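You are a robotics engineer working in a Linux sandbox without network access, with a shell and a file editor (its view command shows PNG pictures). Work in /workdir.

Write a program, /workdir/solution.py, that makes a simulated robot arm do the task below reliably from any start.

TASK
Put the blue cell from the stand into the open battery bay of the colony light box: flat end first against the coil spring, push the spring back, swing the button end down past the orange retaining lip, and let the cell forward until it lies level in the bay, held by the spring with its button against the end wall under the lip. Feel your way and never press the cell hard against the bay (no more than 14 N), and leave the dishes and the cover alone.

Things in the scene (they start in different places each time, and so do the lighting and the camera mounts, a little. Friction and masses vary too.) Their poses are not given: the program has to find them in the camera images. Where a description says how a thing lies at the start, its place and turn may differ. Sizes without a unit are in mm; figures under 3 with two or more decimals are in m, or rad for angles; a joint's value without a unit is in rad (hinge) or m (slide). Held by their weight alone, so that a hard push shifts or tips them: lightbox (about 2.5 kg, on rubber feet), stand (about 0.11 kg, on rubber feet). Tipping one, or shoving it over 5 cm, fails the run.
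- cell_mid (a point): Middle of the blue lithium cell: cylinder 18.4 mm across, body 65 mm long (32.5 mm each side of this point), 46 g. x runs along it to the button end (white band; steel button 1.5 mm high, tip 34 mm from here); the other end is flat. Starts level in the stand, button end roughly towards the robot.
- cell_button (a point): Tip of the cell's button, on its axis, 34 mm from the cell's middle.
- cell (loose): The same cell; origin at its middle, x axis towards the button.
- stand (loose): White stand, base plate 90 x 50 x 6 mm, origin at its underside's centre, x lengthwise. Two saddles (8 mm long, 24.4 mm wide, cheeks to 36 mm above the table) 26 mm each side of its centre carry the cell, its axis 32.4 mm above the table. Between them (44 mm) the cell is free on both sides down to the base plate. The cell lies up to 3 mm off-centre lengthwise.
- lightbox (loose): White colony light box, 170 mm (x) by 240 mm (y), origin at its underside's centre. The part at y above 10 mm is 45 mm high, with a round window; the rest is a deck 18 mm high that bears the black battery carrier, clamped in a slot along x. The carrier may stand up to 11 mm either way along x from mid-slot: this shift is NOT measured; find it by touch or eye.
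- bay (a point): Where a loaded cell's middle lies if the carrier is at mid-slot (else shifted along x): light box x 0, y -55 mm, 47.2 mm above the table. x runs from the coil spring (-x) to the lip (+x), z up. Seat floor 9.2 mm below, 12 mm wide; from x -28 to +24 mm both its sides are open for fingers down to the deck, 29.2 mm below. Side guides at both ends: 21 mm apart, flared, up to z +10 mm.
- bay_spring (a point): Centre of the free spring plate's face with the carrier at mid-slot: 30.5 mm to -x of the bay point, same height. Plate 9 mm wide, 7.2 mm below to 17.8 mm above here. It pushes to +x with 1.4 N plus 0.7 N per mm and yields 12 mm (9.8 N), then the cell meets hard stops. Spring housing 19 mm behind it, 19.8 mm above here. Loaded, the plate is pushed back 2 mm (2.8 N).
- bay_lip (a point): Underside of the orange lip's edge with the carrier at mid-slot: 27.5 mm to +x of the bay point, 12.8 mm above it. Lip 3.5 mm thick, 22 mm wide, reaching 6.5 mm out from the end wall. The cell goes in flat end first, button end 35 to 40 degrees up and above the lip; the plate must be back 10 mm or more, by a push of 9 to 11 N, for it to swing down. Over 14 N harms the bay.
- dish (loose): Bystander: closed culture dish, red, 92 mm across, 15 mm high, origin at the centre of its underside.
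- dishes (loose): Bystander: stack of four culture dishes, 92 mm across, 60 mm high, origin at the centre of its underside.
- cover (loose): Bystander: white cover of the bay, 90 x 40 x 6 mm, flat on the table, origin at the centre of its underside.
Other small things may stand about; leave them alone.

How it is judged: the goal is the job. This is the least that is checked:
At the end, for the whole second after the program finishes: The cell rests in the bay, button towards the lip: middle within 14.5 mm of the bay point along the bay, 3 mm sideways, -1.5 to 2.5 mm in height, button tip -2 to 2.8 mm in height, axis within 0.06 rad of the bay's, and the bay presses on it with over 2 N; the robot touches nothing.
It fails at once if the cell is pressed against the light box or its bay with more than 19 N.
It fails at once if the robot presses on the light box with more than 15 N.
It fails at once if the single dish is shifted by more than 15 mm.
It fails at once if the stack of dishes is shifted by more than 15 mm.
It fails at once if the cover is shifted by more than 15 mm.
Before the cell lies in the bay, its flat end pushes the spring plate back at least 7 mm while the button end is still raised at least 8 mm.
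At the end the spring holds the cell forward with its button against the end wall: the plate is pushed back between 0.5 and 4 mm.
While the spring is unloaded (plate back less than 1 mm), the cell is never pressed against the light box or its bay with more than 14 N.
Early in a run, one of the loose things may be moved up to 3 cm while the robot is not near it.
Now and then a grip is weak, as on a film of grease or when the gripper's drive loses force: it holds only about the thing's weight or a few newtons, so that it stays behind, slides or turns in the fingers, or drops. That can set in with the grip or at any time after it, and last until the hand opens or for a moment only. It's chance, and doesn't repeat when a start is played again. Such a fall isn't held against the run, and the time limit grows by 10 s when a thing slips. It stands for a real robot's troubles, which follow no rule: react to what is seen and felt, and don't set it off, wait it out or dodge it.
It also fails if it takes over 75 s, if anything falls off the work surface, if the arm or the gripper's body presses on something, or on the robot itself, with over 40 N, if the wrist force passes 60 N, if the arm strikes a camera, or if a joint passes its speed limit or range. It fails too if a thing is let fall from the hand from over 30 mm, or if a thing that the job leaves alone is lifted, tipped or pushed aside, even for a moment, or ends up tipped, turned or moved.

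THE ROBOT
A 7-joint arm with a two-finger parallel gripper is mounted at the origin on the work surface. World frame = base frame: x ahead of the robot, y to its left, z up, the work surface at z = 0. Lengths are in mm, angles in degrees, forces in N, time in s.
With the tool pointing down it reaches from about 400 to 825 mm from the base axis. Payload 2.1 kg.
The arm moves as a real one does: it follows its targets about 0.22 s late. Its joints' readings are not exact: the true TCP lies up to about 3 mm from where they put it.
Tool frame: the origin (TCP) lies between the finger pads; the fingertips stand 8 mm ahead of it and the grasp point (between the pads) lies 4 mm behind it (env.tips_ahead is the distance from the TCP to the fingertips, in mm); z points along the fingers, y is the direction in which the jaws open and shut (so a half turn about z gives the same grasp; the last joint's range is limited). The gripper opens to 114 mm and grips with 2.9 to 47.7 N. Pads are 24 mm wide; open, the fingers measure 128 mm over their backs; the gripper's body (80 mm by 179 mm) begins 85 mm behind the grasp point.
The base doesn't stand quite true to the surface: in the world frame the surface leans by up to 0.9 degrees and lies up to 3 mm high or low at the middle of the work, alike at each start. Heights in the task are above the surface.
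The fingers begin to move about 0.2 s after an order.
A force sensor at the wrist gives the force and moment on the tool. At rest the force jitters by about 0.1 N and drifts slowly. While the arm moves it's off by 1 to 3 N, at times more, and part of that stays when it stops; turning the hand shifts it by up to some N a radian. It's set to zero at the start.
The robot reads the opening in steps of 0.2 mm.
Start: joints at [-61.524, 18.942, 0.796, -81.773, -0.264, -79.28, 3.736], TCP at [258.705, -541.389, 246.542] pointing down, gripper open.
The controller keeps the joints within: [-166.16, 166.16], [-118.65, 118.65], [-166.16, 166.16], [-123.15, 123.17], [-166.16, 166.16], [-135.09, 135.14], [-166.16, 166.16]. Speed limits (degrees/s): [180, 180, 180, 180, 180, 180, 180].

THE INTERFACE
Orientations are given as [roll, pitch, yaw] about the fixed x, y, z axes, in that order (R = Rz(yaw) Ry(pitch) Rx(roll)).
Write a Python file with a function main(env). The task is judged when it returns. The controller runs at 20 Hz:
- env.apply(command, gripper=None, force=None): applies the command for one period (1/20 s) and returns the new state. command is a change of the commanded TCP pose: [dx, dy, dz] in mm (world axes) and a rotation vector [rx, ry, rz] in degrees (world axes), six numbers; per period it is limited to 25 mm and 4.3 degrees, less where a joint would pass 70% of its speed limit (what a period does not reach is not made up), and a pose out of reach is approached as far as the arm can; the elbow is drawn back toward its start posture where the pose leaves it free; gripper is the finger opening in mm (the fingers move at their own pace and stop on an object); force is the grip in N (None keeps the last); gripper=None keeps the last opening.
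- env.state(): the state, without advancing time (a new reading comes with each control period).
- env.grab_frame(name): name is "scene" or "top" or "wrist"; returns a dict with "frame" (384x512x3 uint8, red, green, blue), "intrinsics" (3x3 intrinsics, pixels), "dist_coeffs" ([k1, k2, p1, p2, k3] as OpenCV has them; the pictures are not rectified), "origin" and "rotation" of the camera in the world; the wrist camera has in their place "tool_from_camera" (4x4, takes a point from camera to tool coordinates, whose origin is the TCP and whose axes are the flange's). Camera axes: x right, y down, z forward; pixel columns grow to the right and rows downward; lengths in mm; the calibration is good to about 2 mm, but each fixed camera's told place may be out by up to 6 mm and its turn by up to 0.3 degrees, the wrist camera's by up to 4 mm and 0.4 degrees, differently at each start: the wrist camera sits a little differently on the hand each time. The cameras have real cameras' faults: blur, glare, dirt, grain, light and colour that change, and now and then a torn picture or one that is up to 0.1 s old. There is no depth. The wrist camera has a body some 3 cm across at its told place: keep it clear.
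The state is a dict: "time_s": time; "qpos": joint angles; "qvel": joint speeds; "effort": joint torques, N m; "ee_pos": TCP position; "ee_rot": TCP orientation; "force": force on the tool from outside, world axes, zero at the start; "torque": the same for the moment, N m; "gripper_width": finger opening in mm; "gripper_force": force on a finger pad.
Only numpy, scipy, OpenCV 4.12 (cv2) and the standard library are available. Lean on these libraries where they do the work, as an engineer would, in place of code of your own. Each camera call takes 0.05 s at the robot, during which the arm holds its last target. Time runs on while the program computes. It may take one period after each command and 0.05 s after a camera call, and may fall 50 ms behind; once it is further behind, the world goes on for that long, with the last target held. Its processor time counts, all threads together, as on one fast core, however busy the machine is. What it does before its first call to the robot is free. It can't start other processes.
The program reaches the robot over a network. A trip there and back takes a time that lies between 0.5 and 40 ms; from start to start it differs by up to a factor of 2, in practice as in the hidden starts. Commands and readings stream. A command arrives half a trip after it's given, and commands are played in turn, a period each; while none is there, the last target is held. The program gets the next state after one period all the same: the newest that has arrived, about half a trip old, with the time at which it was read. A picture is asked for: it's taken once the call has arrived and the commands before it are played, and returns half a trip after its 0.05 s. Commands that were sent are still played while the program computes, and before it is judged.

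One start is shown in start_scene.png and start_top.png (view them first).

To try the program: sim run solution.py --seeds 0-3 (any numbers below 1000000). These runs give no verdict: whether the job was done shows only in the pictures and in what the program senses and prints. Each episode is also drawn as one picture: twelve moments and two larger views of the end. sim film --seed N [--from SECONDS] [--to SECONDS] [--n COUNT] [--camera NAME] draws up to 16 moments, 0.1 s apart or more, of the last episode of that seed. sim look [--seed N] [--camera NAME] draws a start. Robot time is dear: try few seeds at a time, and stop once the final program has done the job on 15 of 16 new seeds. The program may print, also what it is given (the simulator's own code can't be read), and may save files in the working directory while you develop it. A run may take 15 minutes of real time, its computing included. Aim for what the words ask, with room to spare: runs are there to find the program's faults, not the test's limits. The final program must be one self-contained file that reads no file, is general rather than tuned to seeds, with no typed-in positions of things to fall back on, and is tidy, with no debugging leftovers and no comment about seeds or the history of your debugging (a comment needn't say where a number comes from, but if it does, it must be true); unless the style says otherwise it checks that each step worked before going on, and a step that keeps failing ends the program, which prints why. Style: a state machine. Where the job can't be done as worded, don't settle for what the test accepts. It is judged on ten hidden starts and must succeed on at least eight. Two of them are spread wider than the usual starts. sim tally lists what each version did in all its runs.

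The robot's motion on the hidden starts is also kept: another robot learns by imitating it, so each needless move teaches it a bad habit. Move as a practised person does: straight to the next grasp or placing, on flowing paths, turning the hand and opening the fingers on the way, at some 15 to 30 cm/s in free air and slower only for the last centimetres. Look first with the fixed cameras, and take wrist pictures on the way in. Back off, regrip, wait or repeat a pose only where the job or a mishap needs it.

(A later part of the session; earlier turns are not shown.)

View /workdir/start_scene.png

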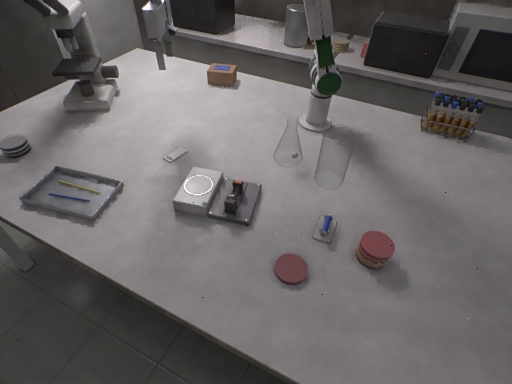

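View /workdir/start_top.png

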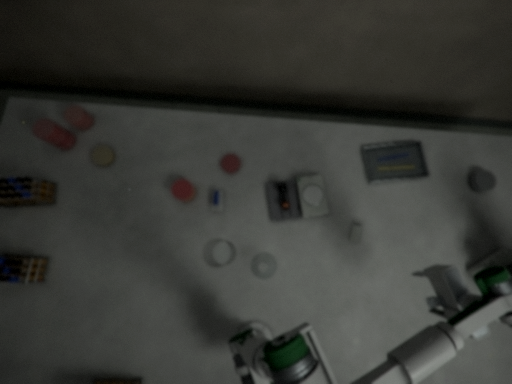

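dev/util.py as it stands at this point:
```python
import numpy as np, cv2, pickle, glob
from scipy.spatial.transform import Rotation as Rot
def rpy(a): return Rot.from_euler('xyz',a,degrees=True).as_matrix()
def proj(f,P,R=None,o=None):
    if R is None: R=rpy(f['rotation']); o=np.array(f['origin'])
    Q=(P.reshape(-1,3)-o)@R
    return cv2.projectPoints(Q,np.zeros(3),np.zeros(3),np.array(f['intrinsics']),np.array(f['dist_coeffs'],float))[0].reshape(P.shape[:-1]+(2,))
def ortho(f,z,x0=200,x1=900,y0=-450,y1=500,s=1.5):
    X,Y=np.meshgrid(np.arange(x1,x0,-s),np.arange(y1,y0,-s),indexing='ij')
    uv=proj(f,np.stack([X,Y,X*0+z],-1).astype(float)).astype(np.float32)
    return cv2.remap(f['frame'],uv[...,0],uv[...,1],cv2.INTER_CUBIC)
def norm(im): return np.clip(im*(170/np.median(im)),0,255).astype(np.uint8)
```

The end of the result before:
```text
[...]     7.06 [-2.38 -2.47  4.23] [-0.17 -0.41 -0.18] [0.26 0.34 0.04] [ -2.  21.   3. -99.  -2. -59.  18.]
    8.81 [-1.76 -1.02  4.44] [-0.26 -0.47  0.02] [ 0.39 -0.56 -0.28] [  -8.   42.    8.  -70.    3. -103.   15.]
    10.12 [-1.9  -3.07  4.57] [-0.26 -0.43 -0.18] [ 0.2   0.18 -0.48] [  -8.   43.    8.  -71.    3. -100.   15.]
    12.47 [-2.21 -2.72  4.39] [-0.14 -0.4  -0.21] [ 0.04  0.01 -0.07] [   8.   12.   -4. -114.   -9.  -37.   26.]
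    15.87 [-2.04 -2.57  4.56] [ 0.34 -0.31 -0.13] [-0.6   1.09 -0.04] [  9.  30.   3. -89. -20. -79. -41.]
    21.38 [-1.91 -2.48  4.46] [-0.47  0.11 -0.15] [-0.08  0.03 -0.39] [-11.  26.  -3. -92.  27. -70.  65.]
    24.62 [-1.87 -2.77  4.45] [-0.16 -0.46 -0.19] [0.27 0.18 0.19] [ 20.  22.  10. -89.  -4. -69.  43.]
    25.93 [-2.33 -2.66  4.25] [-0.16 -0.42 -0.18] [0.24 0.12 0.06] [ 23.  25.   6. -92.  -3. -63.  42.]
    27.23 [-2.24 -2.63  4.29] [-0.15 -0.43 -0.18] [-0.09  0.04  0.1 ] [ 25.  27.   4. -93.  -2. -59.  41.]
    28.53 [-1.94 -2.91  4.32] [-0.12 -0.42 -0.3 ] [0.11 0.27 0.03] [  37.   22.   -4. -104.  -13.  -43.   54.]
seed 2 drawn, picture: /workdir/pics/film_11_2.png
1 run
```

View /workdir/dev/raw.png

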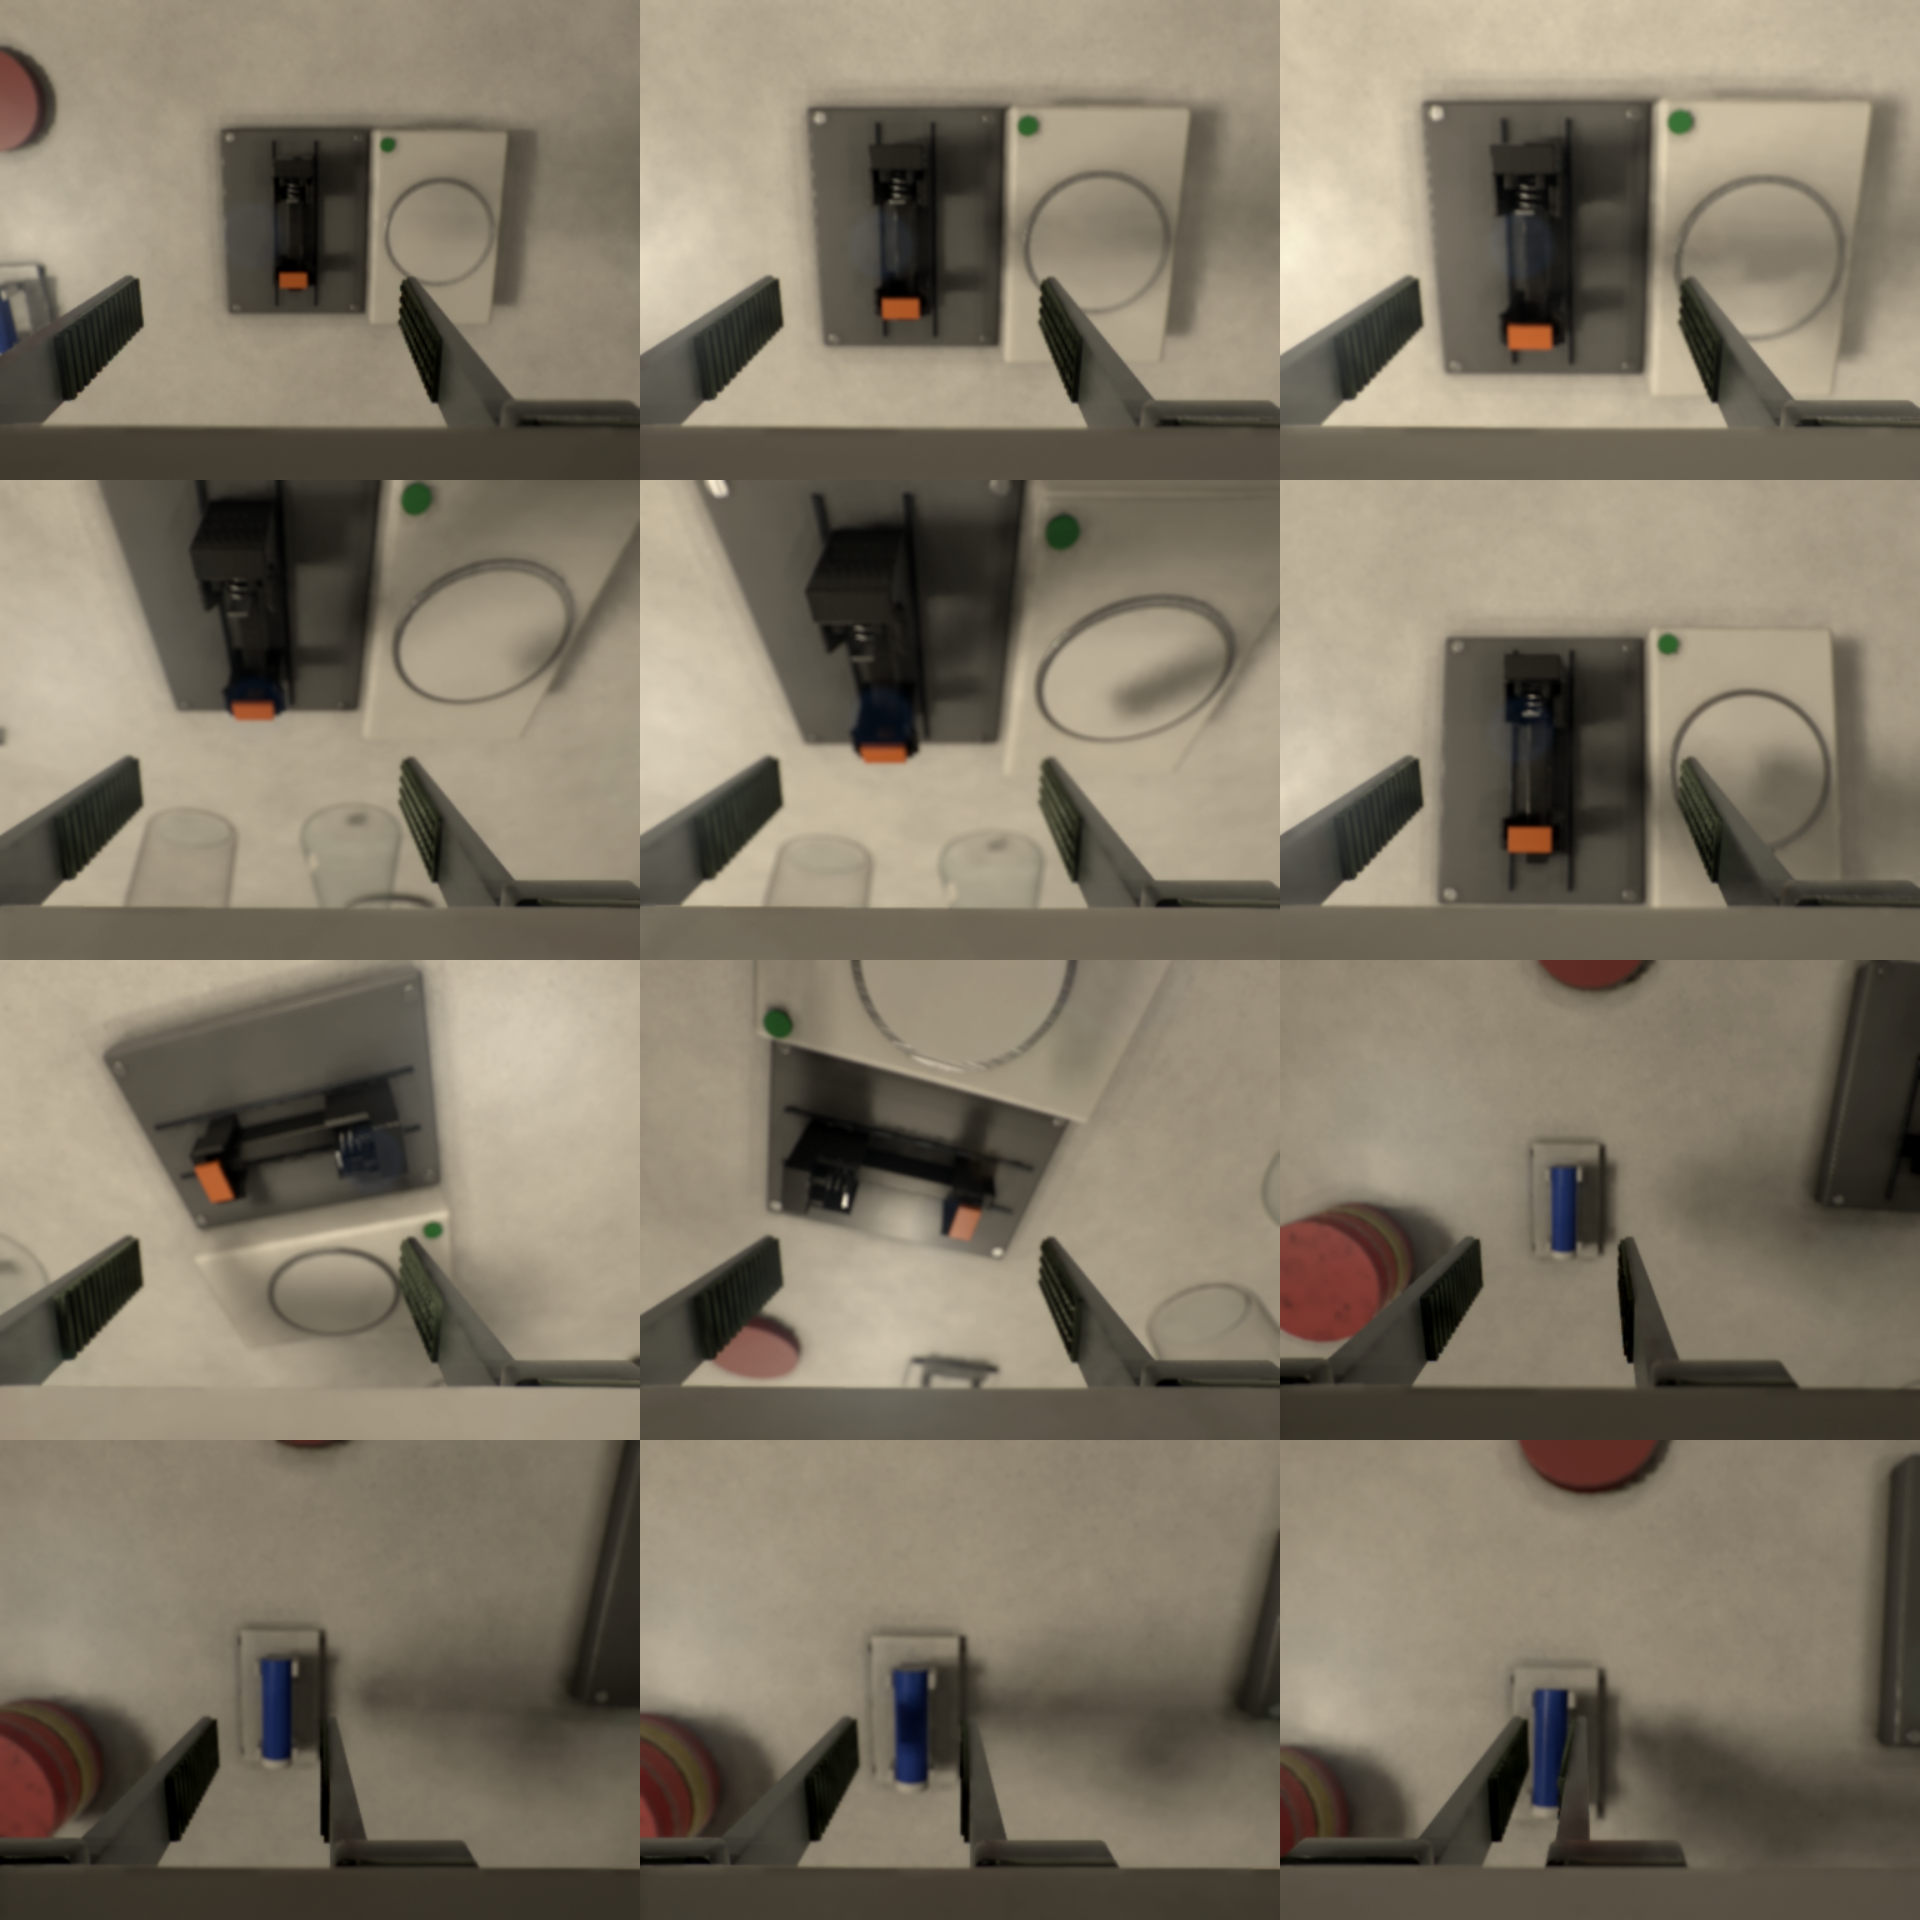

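```bash
cd /workdir/dev; cat >> util.py <<'E'
def plot(name,panels,W=1500,H=260):
    cols=[(0,0,255),(0,160,0),(255,0,0),(0,0,0),(200,0,200),(0,160,200)]
    out=[]
    for title,t,Y in panels:
        Y=np.asarray(Y,float).reshape(len(t),-1); t=np.asarray(t)
        im=np.full((H,W,3),255,np.uint8); lo,hi=np.nanmin(Y),np.nanmax(Y); hi+=1e-6
        fx=lambda x:(60+(x-t.min())/(t.max()-t.min())*(W-70)); fy=lambda y:H-20-(y-lo)/(hi-lo)*(H-35)
        def ticks(a,b,n):
            st=10**np.floor(np.log10((b-a)/n)); st*=[k for k in (1,2,5,10) if (b-a)/(st*k)<=n][0]; return np.arange(np.ceil(a/st)*st,b,st)
        for y in ticks(lo,hi,10): cv2.line(im,(60,int(fy(y))),(W,int(fy(y))),(225,)*3); cv2.putText(im,'%.4g'%round(y,6),(2,int(fy(y))+4),0,.4,(0,0,0))
        for x in ticks(t.min(),t.max(),25): cv2.line(im,(int(fx(x)),0),(int(fx(x)),H-20),(225,)*3); cv2.putText(im,'%.4g'%round(x,6),(int(fx(x))-8,H-5),0,.4,(0,0,0))
        for k in range(Y.shape[1]): cv2.polylines(im,[np.c_[fx(t),fy(Y[:,k])].astype(np.int32)],False,cols[k],1,cv2.LINE_AA)
        cv2.putText(im,title,(70,14),0,.5,(0,0,0)); out.append(im)
    cv2.imwrite(name,np.vstack(out))
E
python3 -c "
from util import *
log,pics=pickle.load(open('ex1.pkl','rb'))
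t=np.array([l[2]['time_s'] for l in log]);c=np.array([l[0] for l in log]);p=np.array([l[2]['ee_pos'] for l in log]);F=np.array([l[2]['force'] for l in log]);T=np.array([l[2]['torque'] for l in log])
print(np.c_[t,p-p[0],c-c[0]][:10].round(2)); print(np.c_[t,p-c][98:116].round(2))
plot('p.png',[('err',t,p-c),('F',t,F),('T',t,T),('w',t,[l[2]['gripper_width'] for l in log])])
print([ (round(l[2]['time_s'],2),round(l[2]['gripper_width'],1)) for l in log[-110:-20:2]])
z=lambda k,a,b,c,d:cv2.resize((255*(pics[k]['frame'][a:b,c:d]/255)**.55).astype(np.uint8),None,fx=4,fy=4,interpolation=cv2.INTER_CUBIC)
cv2.imwrite('raw.png',np.vstack([np.hstack([z(2,70,310,130,280),z(4,0,240,120,270),z(5,110,350,130,280)]),np.hstack([z(6,100,240,120,345),z(7,100,240,100,325)])])[...,::-1])
"
```

View /workdir/dev/p.png

View /workdir/dev/raw.png

```text
[[ 5.000e-02  0.000e+00  0.000e+00  0.000e+00  0.000e+00  0.000e+00
   0.000e+00]
 [ 1.000e-01  1.400e-01  8.000e-02 -1.000e-02  4.600e-01  7.600e-01
  -3.000e-02]
 [ 1.500e-01  9.000e-02  4.000e-02  2.000e-02  1.220e+00  2.000e+00
  -9.000e-02]
 [ 2.000e-01  6.000e-02  3.000e-02 -1.000e-02  2.260e+00  3.720e+00
  -1.600e-01]
 [ 2.500e-01  2.300e-01  1.200e-01  1.100e-01  3.590e+00  5.900e+00
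  -2.600e-01]
 [ 3.000e-01  4.700e-01  4.200e-01  8.700e-01  5.190e+00  8.530e+00
  -3.700e-01]
 [ 3.500e-01  8.400e-01  1.210e+00  1.600e+00  7.050e+00  1.160e+01
  -5.000e-01]
 [ 4.000e-01  1.310e+00  2.540e+00  2.170e+00  9.170e+00  1.508e+01
  -6.500e-01]
 [ 4.500e-01  1.900e+00  4.340e+00  2.610e+00  1.154e+01  1.898e+01
  -8.200e-01]
 [ 5.000e-01  2.650e+00  6.560e+00  2.940e+00  1.414e+01  2.327e+01
  -1.010e+00]]
[[ 5.   -0.23 -2.36 42.65]
 [ 5.05 -0.23 -2.27 39.83]
 [ 5.1  -0.27 -2.17 35.04]
 [ 5.15 -0.33 -2.09 28.29]
 [ 5.2  -0.44 -2.07 21.19]
 [ 5.25 -0.63 -2.12 15.66]
 [ 5.3  -0.95 -2.26 11.78]
 [ 5.35 -1.09 -2.45  9.26]
 [ 5.4  -1.17 -2.59  7.68]
 [ 5.45 -1.26 -2.59  6.66]
 [ 5.5  -1.33 -2.56  6.01]
 [ 5.55 -1.4  -2.53  5.58]
 [ 5.6  -1.47 -2.52  5.3 ]
 [ 5.65 -1.61 -2.51  5.05]
 [ 5.7  -1.8  -2.49  4.81]
 [ 5.75 -2.   -2.48  4.58]
 [ 5.86 -2.45 -2.46  4.81]
 [ 5.91 -2.57 -2.47  6.52]]
[(22.93, 60.0), (23.02, 60.0), (23.12, 60.0), (23.23, 60.0), (23.32, 60.0), (23.43, 60.0), (23.52, 60.0), (23.62, 60.0), (23.73, 60.0), (23.82, 60.0), (23.93, 60.0), (24.02, 60.0), (24.12, 60.0), (24.23, 60.0), (24.32, 60.0), (24.43, 60.0), (24.52, 60.0), (24.62, 60.0), (24.78, 60.0), (24.88, 60.0), (24.98, 51.6), (25.08, 45.8), (25.18, 45.1), (25.28, 45.1), (25.38, 44.9), (25.48, 44.9), (25.58, 44.9), (25.68, 44.9), (25.78, 44.9), (25.88, 44.9), (26.03, 44.9), (26.13, 44.9), (26.23, 44.9), (26.33, 44.9), (26.43, 44.9), (26.53, 44.9), (26.63, 44.9), (26.73, 44.9), (26.83, 44.9), (26.93, 44.9), (27.03, 44.9), (27.13, 44.9), (27.23, 44.9), (27.38, 44.9), (27.48, 44.9)]
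```

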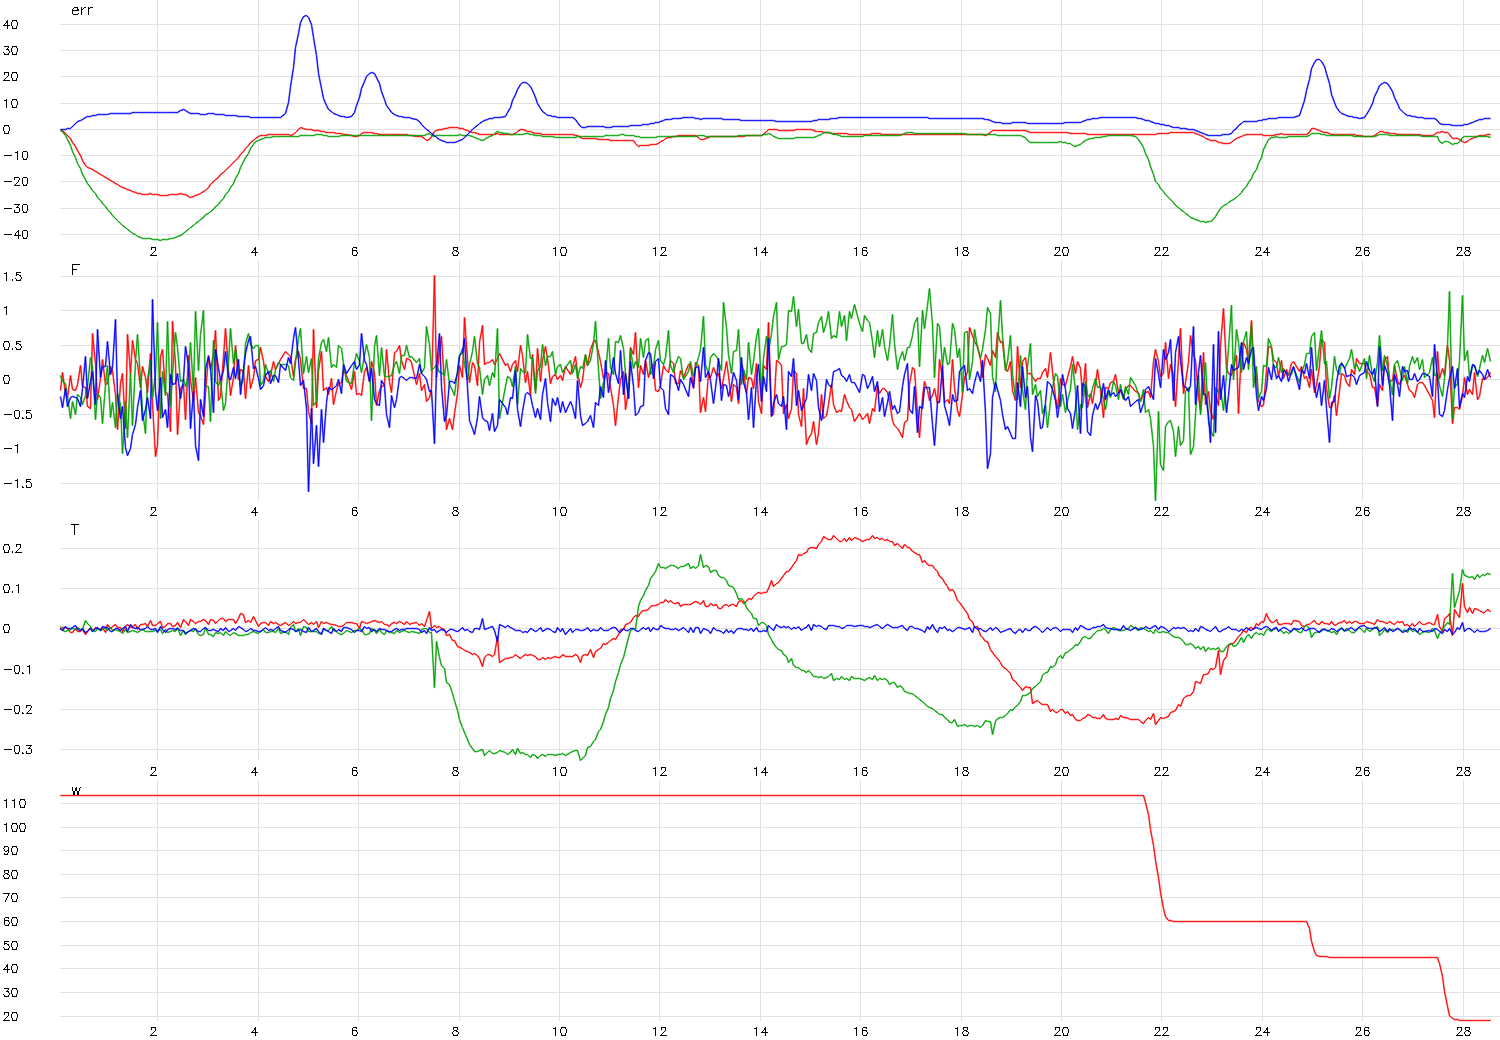

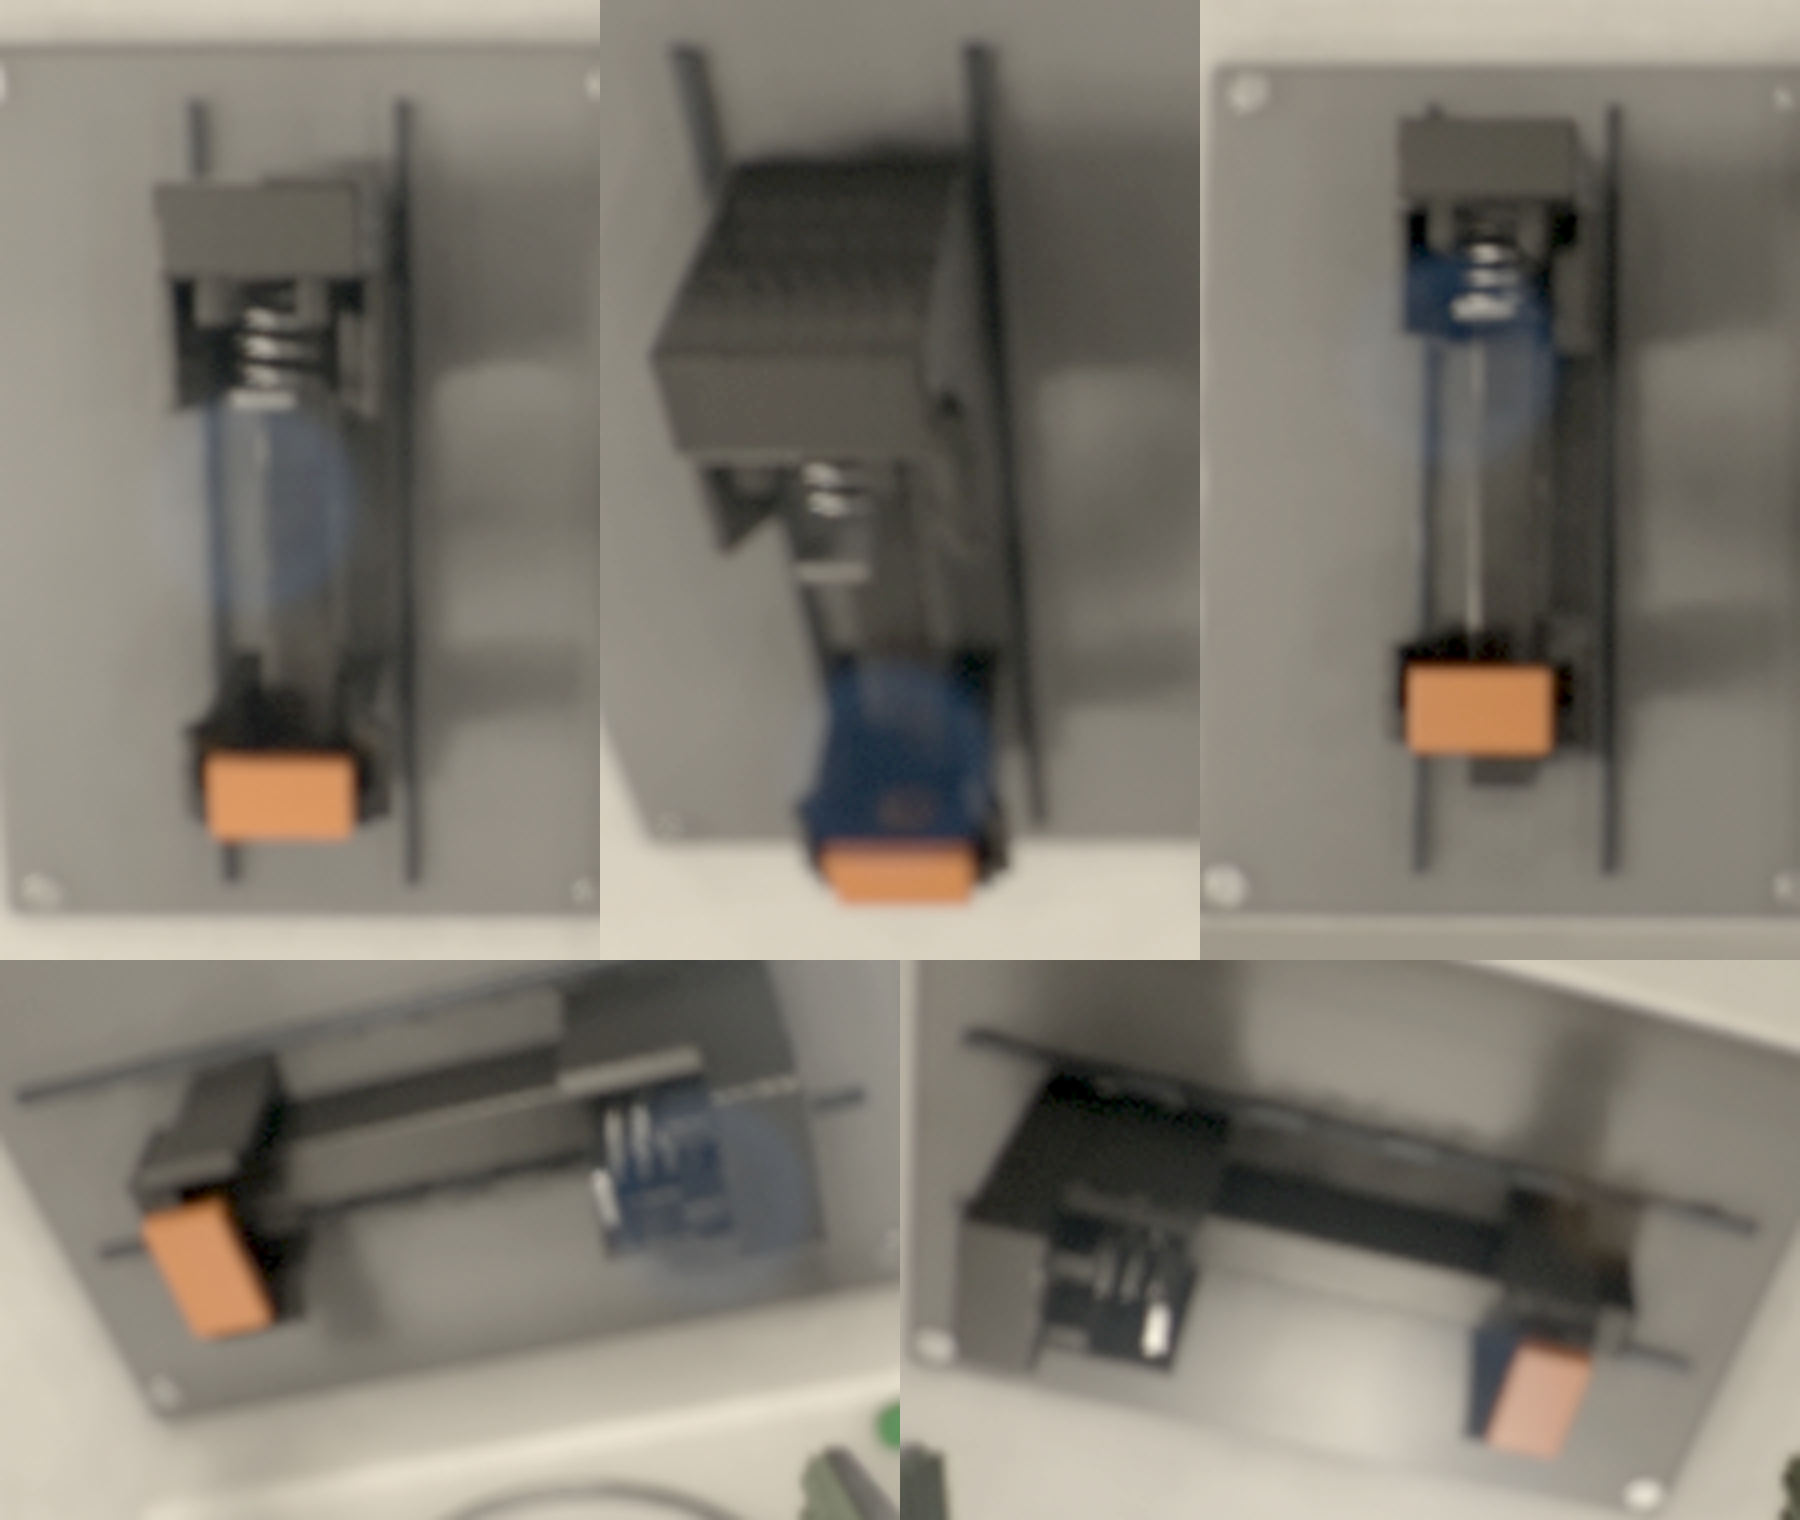

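```bash
cd /workdir/dev; cat > kin.py <<'E'
from util import *
from scipy.optimize import least_squares
def fk(q,L,sg=(1,1,1)):
    q=np.radians(q); R=np.eye(3); p=np.array([0,0,L[0]])
    Z=lambda a:Rot.from_rotvec([0,0,a]).as_matrix(); Y=lambda a:Rot.from_rotvec([0,a,0]).as_matrix()
    R=Z(q[0])@Y(q[1])@Z(q[2]); p=p+R[:,2]*L[1]; R=R@Y(-q[3])@Z(q[4]); p=p+R[:,2]*L[2]; R=R@Y(-q[5])@Z(q[6]); return p+R[:,2]*L[3],R
if __name__=='__main__':
  log,pics=pickle.load(open('ex1.pkl','rb'))
  S=[l[2] for l in log[::10]]
  r=least_squares(lambda L:np.concatenate([fk(s['qpos'],L)[0]-s['ee_pos'] for s in S]),[300,400,400,300]);print(r.x,np.abs(r.fun).max())
  print(fk(S[0]['qpos'],r.x)[1].T@rpy(S[0]['ee_rot']))
E
python3 kin.py; python3 -c "
from util import *
fs=sorted(glob.glob('start_*.pkl'))
D=[pickle.load(open(p,'rb')) for p in fs]
for d in D: print(d['state']['qpos'].round(2),d['state']['ee_pos'].round(2))
ims=[d['wrist']['frame'] for d in D[:9]]
cv2.imwrite('raw.png',np.vstack([np.hstack(ims[i:i+3]) for i in (0,3,6)])[...,::-1])
log,pics=pickle.load(open('ex1.pkl','rb'))
z=lambda im,a,b,c,d:cv2.resize((255*(im[a:b,c:d]/255)**.6).astype(np.uint8),None,fx=6,fy=6,interpolation=cv2.INTER_CUBIC)
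cv2.imwrite('p.png',np.vstack([np.hstack([z(ims[k],210,345,0,130),z(ims[k],210,345,300,430)]) for k in (3,)]+[np.hstack([z(pics[9]['frame'],210,345,70,200),z(pics[9]['frame'],210,345,220,350)])])[...,::-1])
"
```

View /workdir/dev/p.png

View /workdir/dev/raw.png

```text
[192.25922397 493.07695072 447.21150368 330.81017931] 41.04113402985277
[[-1.00000000e+00 -3.27467235e-16  4.46340347e-17]
 [ 4.08072787e-16 -1.00000000e+00 -1.63661342e-16]
 [-1.52448526e-17 -2.00872217e-16  1.00000000e+00]]
[-61.44  19.18   1.   -82.02  -0.26 -79.28   3.84] [ 260.61 -538.91  242.08]
[-61.44  19.18   1.   -82.02  -0.26 -79.28   3.84] [ 260.61 -538.92  242.07]
[-61.44  19.18   1.   -82.02  -0.26 -79.28   3.84] [ 260.62 -538.92  242.08]
[-61.44  19.18   1.   -82.02  -0.26 -79.28   3.84] [ 260.62 -538.92  242.08]
[-61.44  19.18   1.   -82.02  -0.26 -79.28   3.84] [ 260.62 -538.92  242.08]
[-61.44  19.18   1.   -82.02  -0.26 -79.28   3.84] [ 260.61 -538.91  242.08]
[-61.44  19.18   1.   -82.02  -0.26 -79.28   3.84] [ 260.61 -538.92  242.08]
[-61.44  19.18   1.   -82.02  -0.26 -79.28   3.84] [ 260.61 -538.91  242.07]
[-61.44  19.18   1.   -82.02  -0.26 -79.28   3.84] [ 260.63 -538.92  242.09]
[-61.44  19.18   1.   -82.02  -0.26 -79.28   3.84] [ 260.61 -538.92  242.08]
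```

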